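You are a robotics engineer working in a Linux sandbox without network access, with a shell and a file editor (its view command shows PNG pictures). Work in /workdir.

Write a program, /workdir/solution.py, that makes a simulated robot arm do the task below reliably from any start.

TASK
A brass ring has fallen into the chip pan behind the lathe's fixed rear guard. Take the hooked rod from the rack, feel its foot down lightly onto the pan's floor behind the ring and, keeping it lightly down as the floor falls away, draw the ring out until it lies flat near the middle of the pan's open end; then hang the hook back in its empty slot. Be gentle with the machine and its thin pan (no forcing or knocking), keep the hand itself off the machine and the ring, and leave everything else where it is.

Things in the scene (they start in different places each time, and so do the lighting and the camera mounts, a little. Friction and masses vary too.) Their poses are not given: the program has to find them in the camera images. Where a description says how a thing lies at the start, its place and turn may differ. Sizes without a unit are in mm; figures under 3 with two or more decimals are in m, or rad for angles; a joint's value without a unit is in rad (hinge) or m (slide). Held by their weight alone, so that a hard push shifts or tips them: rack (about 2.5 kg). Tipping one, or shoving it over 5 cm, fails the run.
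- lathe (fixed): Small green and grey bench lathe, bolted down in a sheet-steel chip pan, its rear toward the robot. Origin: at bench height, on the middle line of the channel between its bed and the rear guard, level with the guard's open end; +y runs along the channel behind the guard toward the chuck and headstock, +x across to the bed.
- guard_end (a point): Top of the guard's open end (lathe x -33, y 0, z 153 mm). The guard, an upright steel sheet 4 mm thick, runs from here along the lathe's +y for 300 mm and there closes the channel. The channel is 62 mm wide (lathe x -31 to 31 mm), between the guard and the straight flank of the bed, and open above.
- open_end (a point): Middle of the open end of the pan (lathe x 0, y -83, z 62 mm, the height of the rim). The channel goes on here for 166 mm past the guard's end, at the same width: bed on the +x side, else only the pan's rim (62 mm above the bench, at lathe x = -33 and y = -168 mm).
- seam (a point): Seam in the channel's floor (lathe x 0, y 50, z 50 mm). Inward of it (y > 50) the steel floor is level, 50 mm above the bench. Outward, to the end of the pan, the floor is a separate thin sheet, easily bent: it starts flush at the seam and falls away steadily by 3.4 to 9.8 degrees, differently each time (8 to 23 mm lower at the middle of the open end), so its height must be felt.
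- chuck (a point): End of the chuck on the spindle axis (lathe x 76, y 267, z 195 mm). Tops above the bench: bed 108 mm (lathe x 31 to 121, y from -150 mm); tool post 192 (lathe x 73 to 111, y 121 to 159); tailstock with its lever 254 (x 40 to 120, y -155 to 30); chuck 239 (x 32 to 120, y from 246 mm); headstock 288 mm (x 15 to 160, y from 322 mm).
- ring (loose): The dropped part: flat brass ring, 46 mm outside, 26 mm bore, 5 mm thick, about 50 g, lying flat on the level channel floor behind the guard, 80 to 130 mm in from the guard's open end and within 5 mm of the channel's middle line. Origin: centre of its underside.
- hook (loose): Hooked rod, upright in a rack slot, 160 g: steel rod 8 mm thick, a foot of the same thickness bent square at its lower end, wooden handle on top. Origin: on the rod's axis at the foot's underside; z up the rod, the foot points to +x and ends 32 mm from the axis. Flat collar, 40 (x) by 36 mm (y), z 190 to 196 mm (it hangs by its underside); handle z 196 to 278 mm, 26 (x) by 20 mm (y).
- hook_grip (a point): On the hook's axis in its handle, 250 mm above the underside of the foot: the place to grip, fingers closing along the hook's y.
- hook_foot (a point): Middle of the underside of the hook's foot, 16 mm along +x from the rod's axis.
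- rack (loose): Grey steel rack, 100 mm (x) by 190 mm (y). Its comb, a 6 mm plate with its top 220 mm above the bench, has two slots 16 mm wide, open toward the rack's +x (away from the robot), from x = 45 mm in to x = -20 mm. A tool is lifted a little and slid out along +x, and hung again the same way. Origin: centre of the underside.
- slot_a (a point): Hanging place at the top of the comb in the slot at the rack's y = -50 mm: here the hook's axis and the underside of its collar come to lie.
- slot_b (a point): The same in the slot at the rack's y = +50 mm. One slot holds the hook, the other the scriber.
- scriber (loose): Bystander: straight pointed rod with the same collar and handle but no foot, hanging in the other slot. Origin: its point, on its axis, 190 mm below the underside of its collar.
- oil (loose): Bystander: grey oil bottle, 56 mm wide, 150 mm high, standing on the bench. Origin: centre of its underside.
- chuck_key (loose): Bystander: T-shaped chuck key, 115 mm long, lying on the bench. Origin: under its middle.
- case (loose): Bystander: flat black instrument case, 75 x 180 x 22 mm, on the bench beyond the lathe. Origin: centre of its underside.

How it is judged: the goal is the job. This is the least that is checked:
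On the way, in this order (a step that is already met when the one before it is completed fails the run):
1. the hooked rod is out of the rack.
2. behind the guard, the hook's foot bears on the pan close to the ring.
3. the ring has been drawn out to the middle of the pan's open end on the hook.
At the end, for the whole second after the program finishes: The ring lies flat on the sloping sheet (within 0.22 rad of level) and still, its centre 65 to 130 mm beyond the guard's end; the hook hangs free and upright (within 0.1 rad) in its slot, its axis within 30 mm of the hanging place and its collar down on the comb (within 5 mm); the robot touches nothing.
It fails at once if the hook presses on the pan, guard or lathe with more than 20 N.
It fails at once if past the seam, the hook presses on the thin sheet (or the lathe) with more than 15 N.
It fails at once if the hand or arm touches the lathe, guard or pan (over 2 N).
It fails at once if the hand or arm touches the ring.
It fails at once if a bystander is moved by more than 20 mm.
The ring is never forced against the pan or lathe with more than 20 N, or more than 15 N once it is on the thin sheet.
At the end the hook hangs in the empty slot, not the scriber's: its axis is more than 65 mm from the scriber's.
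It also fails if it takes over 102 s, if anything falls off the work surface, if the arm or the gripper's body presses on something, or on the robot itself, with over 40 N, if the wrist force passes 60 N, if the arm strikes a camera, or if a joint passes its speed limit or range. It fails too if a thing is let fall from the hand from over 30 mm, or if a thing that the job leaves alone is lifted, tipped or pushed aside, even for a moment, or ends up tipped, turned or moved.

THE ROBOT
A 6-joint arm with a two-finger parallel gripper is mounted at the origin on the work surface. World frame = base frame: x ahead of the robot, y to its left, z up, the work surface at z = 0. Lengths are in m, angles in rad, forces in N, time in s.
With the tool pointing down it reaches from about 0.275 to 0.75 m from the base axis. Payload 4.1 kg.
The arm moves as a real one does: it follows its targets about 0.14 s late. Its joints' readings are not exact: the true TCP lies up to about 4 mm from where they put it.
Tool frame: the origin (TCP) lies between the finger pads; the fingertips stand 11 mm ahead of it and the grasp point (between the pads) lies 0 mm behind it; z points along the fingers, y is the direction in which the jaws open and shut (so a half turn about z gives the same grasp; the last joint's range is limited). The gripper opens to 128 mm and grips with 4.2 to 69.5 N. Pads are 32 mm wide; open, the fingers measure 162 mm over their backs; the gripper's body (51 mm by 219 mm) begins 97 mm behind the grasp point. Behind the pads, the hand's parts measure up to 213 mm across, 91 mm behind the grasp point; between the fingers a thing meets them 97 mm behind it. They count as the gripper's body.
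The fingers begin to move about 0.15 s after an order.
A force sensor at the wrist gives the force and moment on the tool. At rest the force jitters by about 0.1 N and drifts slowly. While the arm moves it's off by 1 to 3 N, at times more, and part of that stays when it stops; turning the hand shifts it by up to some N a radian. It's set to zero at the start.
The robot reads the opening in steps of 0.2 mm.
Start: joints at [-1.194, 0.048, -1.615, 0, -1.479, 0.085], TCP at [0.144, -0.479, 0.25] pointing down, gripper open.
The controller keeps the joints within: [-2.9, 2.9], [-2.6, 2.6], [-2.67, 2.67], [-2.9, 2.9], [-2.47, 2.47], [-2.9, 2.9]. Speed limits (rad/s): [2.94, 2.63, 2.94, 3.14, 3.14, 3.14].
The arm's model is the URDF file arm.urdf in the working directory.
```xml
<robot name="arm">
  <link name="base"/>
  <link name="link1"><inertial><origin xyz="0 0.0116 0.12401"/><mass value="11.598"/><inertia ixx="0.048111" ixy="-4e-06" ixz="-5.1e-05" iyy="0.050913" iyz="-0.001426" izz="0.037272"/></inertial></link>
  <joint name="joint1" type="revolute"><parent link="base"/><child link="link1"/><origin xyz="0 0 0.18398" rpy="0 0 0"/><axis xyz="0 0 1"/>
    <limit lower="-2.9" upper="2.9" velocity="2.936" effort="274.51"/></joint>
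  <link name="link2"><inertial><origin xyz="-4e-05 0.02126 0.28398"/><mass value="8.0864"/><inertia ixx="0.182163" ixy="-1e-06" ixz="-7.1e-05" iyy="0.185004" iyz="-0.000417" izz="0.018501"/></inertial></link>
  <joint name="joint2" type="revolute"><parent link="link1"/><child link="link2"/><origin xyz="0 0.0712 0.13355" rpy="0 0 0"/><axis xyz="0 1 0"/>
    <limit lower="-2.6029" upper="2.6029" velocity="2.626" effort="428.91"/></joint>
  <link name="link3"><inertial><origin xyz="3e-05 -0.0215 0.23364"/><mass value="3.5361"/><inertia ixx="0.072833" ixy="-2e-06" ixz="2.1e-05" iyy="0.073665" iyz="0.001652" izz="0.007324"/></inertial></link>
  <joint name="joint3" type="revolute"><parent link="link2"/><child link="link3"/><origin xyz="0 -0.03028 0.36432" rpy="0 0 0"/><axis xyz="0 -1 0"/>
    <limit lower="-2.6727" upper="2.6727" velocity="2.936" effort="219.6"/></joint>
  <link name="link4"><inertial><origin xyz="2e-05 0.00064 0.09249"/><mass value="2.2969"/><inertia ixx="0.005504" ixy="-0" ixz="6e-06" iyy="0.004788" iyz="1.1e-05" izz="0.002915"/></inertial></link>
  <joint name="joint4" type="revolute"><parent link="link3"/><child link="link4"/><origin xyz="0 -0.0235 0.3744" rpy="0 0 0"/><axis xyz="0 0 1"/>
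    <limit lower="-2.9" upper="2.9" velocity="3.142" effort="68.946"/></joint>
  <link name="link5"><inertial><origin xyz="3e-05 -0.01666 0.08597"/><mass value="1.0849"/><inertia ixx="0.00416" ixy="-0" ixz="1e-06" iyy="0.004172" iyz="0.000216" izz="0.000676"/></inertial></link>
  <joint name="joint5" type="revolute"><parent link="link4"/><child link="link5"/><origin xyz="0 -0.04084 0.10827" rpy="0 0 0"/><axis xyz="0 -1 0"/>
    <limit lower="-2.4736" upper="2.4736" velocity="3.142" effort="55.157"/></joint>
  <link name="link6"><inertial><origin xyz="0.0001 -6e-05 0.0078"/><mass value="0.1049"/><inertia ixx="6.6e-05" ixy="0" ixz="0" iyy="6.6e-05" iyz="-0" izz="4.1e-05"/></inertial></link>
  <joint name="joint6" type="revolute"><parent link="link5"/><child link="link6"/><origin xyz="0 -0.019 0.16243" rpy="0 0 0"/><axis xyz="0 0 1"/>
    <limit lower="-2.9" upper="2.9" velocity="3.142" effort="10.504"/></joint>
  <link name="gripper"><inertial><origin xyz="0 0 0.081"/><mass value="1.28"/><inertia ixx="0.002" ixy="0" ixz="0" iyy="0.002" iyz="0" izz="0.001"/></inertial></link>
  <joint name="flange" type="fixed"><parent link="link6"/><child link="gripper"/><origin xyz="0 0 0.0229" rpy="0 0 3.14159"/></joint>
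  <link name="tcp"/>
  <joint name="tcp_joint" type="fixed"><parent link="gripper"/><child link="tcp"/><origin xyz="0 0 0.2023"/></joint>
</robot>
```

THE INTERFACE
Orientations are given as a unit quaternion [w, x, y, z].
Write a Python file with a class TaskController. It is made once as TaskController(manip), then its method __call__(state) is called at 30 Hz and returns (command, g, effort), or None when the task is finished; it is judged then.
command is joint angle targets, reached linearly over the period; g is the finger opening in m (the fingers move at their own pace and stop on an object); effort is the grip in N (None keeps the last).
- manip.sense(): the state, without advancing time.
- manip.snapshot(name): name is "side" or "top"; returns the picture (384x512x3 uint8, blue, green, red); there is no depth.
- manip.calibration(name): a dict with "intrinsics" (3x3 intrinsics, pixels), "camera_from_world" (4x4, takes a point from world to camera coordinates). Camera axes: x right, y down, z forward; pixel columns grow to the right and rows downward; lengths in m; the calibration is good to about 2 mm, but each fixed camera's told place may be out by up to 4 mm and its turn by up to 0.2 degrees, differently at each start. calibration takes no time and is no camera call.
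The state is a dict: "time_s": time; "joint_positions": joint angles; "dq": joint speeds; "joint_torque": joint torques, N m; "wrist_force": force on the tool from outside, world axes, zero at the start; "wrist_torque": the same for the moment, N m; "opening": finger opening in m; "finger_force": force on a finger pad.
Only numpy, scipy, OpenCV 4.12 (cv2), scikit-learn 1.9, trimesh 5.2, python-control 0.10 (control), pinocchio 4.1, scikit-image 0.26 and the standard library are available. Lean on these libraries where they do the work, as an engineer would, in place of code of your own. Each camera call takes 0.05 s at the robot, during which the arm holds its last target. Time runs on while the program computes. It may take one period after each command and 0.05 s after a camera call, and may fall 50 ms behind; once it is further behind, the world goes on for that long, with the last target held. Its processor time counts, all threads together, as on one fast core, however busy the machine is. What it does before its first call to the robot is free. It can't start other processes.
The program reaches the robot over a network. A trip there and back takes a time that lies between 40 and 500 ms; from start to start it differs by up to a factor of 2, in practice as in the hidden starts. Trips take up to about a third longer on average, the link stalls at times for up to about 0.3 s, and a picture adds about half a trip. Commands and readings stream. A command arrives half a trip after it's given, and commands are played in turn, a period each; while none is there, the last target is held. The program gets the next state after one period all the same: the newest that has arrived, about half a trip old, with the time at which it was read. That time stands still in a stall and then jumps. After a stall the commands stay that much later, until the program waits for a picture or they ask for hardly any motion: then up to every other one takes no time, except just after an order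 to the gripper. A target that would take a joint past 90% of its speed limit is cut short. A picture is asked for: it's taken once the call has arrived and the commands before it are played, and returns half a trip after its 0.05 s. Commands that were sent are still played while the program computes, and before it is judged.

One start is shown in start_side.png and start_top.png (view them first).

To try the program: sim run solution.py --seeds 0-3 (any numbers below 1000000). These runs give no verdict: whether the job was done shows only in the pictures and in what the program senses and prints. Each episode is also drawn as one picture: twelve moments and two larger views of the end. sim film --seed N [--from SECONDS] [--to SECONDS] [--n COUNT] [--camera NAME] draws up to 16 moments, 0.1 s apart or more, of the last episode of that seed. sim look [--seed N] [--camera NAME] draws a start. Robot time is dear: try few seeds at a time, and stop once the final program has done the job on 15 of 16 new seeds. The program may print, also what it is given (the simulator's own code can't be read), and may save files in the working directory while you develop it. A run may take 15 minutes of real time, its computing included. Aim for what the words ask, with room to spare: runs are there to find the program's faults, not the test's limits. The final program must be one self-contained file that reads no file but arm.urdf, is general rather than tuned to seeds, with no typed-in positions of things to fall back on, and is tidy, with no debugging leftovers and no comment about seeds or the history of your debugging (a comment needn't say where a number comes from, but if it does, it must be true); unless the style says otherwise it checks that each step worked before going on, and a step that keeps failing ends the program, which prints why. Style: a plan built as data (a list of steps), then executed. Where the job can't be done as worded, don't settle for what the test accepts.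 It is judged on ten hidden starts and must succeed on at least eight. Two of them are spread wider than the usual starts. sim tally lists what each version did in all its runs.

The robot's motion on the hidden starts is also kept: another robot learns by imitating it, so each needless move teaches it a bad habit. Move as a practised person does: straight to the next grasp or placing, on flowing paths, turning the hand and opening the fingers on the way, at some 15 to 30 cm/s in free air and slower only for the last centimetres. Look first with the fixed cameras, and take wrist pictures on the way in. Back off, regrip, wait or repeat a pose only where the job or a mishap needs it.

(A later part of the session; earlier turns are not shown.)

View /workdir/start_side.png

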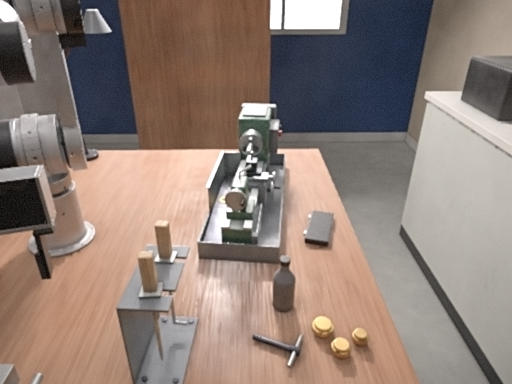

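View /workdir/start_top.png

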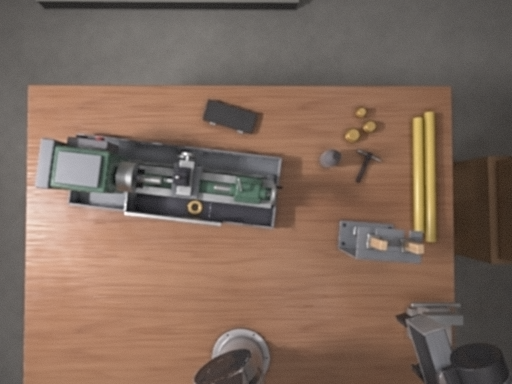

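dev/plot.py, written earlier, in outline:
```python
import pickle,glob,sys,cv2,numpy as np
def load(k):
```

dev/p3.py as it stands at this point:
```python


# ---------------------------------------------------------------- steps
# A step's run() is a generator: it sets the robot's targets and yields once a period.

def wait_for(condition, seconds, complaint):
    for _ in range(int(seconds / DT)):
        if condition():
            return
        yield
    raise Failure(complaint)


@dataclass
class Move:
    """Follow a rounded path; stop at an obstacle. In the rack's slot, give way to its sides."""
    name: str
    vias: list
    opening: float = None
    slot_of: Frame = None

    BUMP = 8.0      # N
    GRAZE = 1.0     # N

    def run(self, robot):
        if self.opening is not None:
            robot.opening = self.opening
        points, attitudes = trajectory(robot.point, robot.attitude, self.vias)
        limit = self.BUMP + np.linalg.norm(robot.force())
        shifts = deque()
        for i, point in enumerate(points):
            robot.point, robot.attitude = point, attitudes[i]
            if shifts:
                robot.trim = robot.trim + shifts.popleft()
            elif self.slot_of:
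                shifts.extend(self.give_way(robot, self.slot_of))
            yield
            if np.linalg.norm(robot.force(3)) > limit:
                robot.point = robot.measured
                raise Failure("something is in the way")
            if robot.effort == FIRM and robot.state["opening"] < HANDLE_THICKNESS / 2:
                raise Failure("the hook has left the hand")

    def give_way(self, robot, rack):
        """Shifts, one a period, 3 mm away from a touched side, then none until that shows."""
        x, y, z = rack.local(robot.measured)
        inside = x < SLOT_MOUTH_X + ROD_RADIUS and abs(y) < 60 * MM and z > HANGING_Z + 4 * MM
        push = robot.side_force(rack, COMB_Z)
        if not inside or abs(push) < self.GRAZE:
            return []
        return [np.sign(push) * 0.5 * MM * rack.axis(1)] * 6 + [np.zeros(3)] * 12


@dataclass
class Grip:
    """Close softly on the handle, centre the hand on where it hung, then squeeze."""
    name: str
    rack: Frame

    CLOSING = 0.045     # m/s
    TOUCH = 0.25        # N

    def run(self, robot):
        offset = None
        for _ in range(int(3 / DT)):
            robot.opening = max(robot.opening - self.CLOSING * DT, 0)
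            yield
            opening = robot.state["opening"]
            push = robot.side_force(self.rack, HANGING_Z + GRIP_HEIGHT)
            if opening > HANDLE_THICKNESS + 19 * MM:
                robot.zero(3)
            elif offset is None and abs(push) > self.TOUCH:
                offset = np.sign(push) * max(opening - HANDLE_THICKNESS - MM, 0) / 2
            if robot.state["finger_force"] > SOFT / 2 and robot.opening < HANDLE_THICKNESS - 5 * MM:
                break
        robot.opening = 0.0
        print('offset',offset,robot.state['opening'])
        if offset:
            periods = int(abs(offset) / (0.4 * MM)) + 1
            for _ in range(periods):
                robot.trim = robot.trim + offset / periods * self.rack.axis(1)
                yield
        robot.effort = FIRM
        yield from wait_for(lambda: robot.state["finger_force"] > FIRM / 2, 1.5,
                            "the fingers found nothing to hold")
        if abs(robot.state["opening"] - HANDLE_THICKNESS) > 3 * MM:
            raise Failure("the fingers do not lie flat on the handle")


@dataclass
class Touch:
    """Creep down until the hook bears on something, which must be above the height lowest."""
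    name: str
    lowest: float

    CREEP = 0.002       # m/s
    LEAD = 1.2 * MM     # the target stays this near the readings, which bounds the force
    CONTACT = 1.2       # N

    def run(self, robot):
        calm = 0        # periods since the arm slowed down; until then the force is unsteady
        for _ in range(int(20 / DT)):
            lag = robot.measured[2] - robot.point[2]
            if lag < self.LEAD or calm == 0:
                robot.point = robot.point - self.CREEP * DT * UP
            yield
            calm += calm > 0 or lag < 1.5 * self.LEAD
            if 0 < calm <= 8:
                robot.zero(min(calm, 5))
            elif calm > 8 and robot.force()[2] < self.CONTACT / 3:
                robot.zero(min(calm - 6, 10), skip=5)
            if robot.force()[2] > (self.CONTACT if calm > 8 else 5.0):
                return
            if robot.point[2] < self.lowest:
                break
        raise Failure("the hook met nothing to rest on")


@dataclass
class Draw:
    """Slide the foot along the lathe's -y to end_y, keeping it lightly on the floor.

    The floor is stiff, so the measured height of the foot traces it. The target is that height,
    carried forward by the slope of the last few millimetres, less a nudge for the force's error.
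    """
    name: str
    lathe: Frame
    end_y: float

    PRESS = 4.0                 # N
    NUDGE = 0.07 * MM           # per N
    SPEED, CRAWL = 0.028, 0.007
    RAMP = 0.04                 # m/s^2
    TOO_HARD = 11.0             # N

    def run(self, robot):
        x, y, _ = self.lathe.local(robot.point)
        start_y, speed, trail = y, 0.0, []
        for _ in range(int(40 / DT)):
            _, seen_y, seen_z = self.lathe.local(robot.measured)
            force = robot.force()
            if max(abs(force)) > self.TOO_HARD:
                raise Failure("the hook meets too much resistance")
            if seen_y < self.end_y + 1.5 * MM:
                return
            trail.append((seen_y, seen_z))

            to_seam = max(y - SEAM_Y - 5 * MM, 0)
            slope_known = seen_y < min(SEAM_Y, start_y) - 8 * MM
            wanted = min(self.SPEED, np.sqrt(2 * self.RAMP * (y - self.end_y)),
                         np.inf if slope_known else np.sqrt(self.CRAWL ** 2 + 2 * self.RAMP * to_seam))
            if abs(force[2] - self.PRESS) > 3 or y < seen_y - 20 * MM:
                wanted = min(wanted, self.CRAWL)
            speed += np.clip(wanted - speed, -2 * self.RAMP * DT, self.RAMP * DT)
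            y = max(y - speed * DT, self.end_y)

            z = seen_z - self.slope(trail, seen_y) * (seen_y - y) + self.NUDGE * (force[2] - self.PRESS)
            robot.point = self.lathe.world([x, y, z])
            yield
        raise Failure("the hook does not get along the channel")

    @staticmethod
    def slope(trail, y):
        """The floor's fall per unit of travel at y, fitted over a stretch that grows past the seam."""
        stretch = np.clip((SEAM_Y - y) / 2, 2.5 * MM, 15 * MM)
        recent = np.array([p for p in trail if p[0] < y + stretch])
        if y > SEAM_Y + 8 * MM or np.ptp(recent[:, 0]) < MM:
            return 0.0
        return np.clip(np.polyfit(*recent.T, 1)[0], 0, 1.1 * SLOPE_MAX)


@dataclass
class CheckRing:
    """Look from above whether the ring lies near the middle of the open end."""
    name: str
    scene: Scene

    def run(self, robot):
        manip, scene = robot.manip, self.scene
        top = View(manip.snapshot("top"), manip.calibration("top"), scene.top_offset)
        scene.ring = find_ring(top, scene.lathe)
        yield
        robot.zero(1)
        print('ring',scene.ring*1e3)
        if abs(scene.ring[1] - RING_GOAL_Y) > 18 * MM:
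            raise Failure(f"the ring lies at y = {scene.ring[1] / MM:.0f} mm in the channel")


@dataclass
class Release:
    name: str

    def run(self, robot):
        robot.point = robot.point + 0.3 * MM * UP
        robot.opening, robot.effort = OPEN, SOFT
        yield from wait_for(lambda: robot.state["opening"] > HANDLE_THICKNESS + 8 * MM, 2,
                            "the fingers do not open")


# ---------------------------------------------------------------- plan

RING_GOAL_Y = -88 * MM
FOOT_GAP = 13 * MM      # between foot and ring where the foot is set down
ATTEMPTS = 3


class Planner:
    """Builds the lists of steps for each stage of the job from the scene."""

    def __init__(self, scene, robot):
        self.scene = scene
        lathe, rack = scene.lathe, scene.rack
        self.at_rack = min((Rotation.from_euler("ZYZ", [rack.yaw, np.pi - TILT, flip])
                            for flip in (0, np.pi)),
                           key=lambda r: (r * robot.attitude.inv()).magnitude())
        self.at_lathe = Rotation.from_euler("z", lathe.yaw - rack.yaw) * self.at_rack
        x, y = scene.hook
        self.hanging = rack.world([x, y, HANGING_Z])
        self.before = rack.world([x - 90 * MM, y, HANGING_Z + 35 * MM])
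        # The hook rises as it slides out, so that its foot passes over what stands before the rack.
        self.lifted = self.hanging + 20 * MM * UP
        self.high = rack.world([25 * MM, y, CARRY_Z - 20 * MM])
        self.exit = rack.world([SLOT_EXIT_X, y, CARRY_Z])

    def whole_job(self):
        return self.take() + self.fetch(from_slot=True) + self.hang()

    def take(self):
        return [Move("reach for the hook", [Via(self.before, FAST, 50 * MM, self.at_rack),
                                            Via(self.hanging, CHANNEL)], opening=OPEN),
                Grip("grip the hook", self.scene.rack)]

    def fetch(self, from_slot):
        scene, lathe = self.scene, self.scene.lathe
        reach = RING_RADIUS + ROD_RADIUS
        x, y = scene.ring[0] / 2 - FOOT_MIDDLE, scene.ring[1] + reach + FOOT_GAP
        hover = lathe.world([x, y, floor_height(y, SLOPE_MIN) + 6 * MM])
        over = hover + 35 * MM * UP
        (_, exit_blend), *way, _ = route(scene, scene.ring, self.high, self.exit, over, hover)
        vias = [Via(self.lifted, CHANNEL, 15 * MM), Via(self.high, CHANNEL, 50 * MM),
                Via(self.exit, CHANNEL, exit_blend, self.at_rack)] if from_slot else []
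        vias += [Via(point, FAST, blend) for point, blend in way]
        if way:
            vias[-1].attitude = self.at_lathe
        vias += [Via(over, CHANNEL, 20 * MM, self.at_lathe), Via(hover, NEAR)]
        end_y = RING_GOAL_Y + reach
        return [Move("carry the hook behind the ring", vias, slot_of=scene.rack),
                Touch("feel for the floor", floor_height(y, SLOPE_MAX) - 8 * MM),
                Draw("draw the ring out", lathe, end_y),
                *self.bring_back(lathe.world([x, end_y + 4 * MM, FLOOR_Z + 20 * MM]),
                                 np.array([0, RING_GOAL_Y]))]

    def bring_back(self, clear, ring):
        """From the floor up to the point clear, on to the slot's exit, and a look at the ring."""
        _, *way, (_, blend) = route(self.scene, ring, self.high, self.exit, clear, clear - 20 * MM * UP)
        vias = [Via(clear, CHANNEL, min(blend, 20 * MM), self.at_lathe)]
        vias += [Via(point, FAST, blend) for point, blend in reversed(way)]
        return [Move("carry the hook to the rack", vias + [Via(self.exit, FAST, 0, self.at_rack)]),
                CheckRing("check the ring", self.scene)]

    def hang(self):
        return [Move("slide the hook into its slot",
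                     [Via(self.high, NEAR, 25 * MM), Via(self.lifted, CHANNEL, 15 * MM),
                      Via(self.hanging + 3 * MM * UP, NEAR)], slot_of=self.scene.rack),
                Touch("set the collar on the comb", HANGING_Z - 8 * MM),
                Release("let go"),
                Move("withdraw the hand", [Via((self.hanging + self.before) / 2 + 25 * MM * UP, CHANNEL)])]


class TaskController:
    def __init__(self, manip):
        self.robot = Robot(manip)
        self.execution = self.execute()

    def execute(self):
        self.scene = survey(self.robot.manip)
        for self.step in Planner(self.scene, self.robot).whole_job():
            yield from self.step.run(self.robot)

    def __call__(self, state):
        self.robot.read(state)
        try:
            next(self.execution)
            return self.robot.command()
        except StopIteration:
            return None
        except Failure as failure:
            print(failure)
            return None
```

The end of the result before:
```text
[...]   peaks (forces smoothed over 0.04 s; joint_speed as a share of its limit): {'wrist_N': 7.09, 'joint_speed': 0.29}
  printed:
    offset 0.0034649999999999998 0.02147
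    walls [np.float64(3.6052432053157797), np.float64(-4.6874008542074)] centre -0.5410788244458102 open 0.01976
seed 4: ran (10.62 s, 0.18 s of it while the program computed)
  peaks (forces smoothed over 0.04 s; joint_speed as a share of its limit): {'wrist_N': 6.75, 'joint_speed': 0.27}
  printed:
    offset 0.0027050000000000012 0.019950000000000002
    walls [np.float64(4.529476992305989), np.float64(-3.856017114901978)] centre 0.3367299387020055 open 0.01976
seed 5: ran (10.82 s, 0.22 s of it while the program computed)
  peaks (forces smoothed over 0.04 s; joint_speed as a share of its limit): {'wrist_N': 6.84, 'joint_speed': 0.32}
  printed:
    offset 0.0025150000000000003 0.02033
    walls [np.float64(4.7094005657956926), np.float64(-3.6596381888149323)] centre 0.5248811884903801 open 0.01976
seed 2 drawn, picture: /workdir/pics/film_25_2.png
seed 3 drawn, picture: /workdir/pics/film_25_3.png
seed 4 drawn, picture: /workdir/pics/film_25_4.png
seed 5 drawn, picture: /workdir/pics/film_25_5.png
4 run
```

```bash
cd /workdir/dev; python -c "
from plot import *
for k in range(-4,0):
    d=load(k);F=np.linalg.norm(d['wrist_force'],axis=1);print({s:round(F[d['step']==s].max(),1) for s in dict.fromkeys(d['step'])})
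" | sed 's/np.[a-z_0-9]*//g'; cat p1.py p2.py p3.py logtail.py > try.py; cd ..; sim run dev/try.py --seeds 2-3; cd dev; python plot.py -1; cp /tmp/a.png /tmp/b.png; python plot.py -2
```

View /tmp/a.png

View /tmp/b.png

```text
{('reach for the hook'): (3.9), ('grip the hook'): (2.9), ('l'): (2.3), ('w'): (7.3)}
{('reach for the hook'): (3.5), ('grip the hook'): (2.4), ('l'): (2.2), ('w'): (7.9)}
{('reach for the hook'): (4.5), ('grip the hook'): (1.9), ('l'): (1.6), ('w'): (6.6)}
{('reach for the hook'): (3.3), ('grip the hook'): (1.8), ('l'): (2.3), ('w'): (7.1)}
seed 2: ran (32.27 s, 0.23 s of it while the program computed)
  peaks (forces smoothed over 0.04 s; joint_speed as a share of its limit): {'wrist_N': 6.93, 'joint_speed': 0.29}
  printed:
    offset 0.002325000000000001 0.02014
    ring [  3. -85.]
seed 3: ran (33.32 s, 0.21 s of it while the program computed)
  peaks (forces smoothed over 0.04 s; joint_speed as a share of its limit): {'wrist_N': 4.88, 'joint_speed': 0.29}
  printed:
    offset 0.0034649999999999998 0.02147
    ring [  3. -85.]
seed 2 drawn, picture: /workdir/pics/film_27_2.png
seed 3 drawn, picture: /workdir/pics/film_27_3.png
2 run
```

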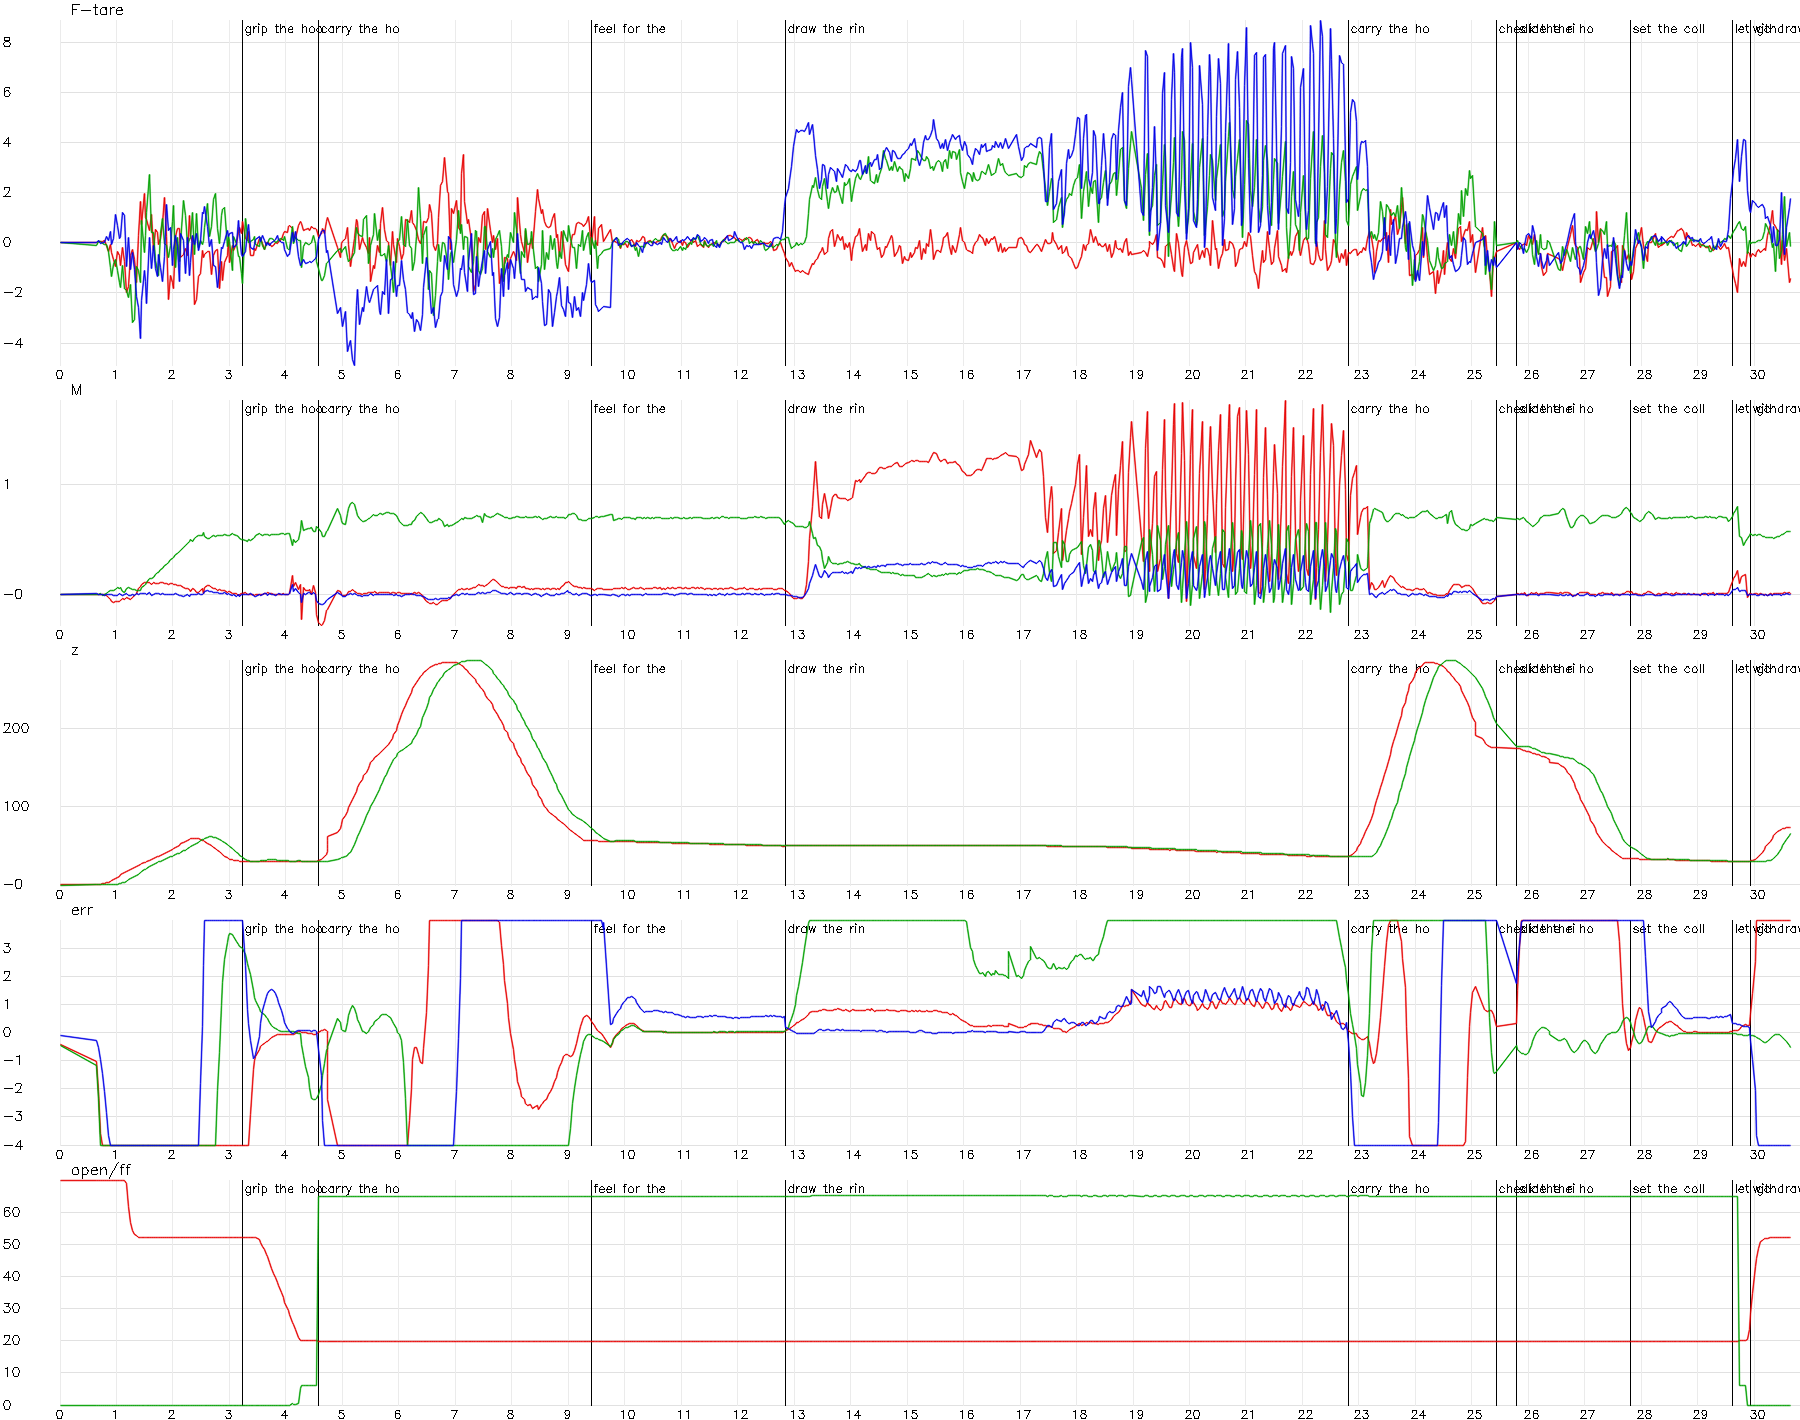

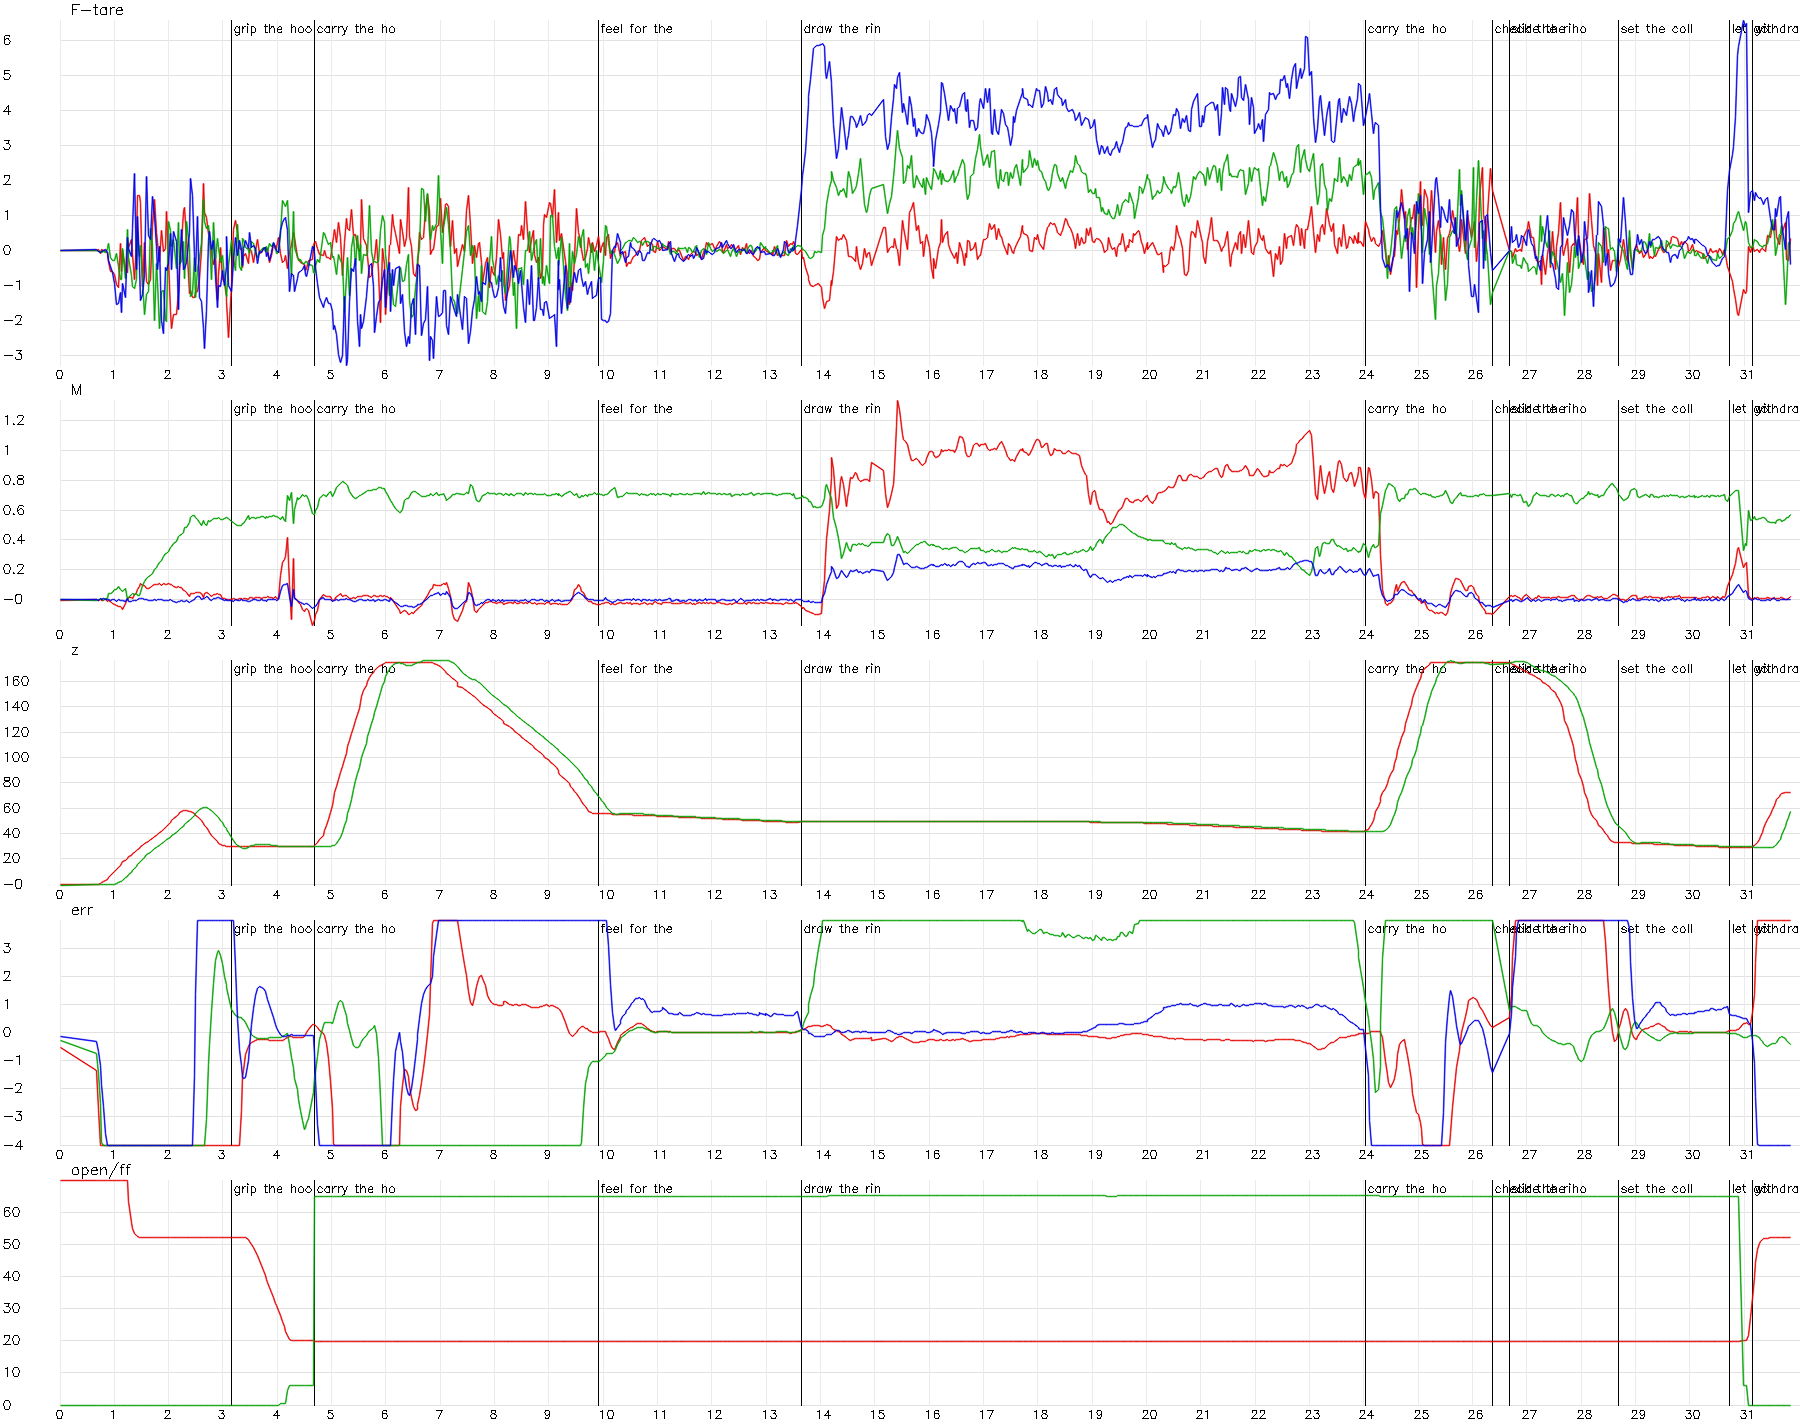

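```bash
cd /workdir/dev; python - <<'E'
s=open('p3.py').read()
s=s.replace("""            force = robot.force()
            if max(abs(force)) > self.TOO_HARD:""","""            force = robot.force(6)
            if max(abs(force)) > self.TOO_HARD:""")
s=s.replace("""            z = seen_z - self.slope(trail, seen_y) * (seen_y - y) + self.NUDGE * (force[2] - self.PRESS)
""","""            last_y, last_z = np.mean(trail[-6:], 0)
            z = last_z - self.slope(trail, seen_y) * (last_y - y) + self.NUDGE * (force[2] - self.PRESS)
""")
open('p3.py','w').write(s)
E
cat p1.py p2.py p3.py logtail.py > try.py; cd ..; sim run dev/try.py --seeds 2; cd dev; python plot.py -1 12 24
```

View /tmp/a.png

```text
seed 2: ran (31.8 s, 0.23 s of it while the program computed)
  peaks (forces smoothed over 0.04 s; joint_speed as a share of its limit): {'wrist_N': 6.54, 'joint_speed': 0.29}
  printed:
    offset 0.002325000000000001 0.02014
    ring [  2. -85.]
seed 2 drawn, picture: /workdir/pics/film_28_2.png
1 run
```

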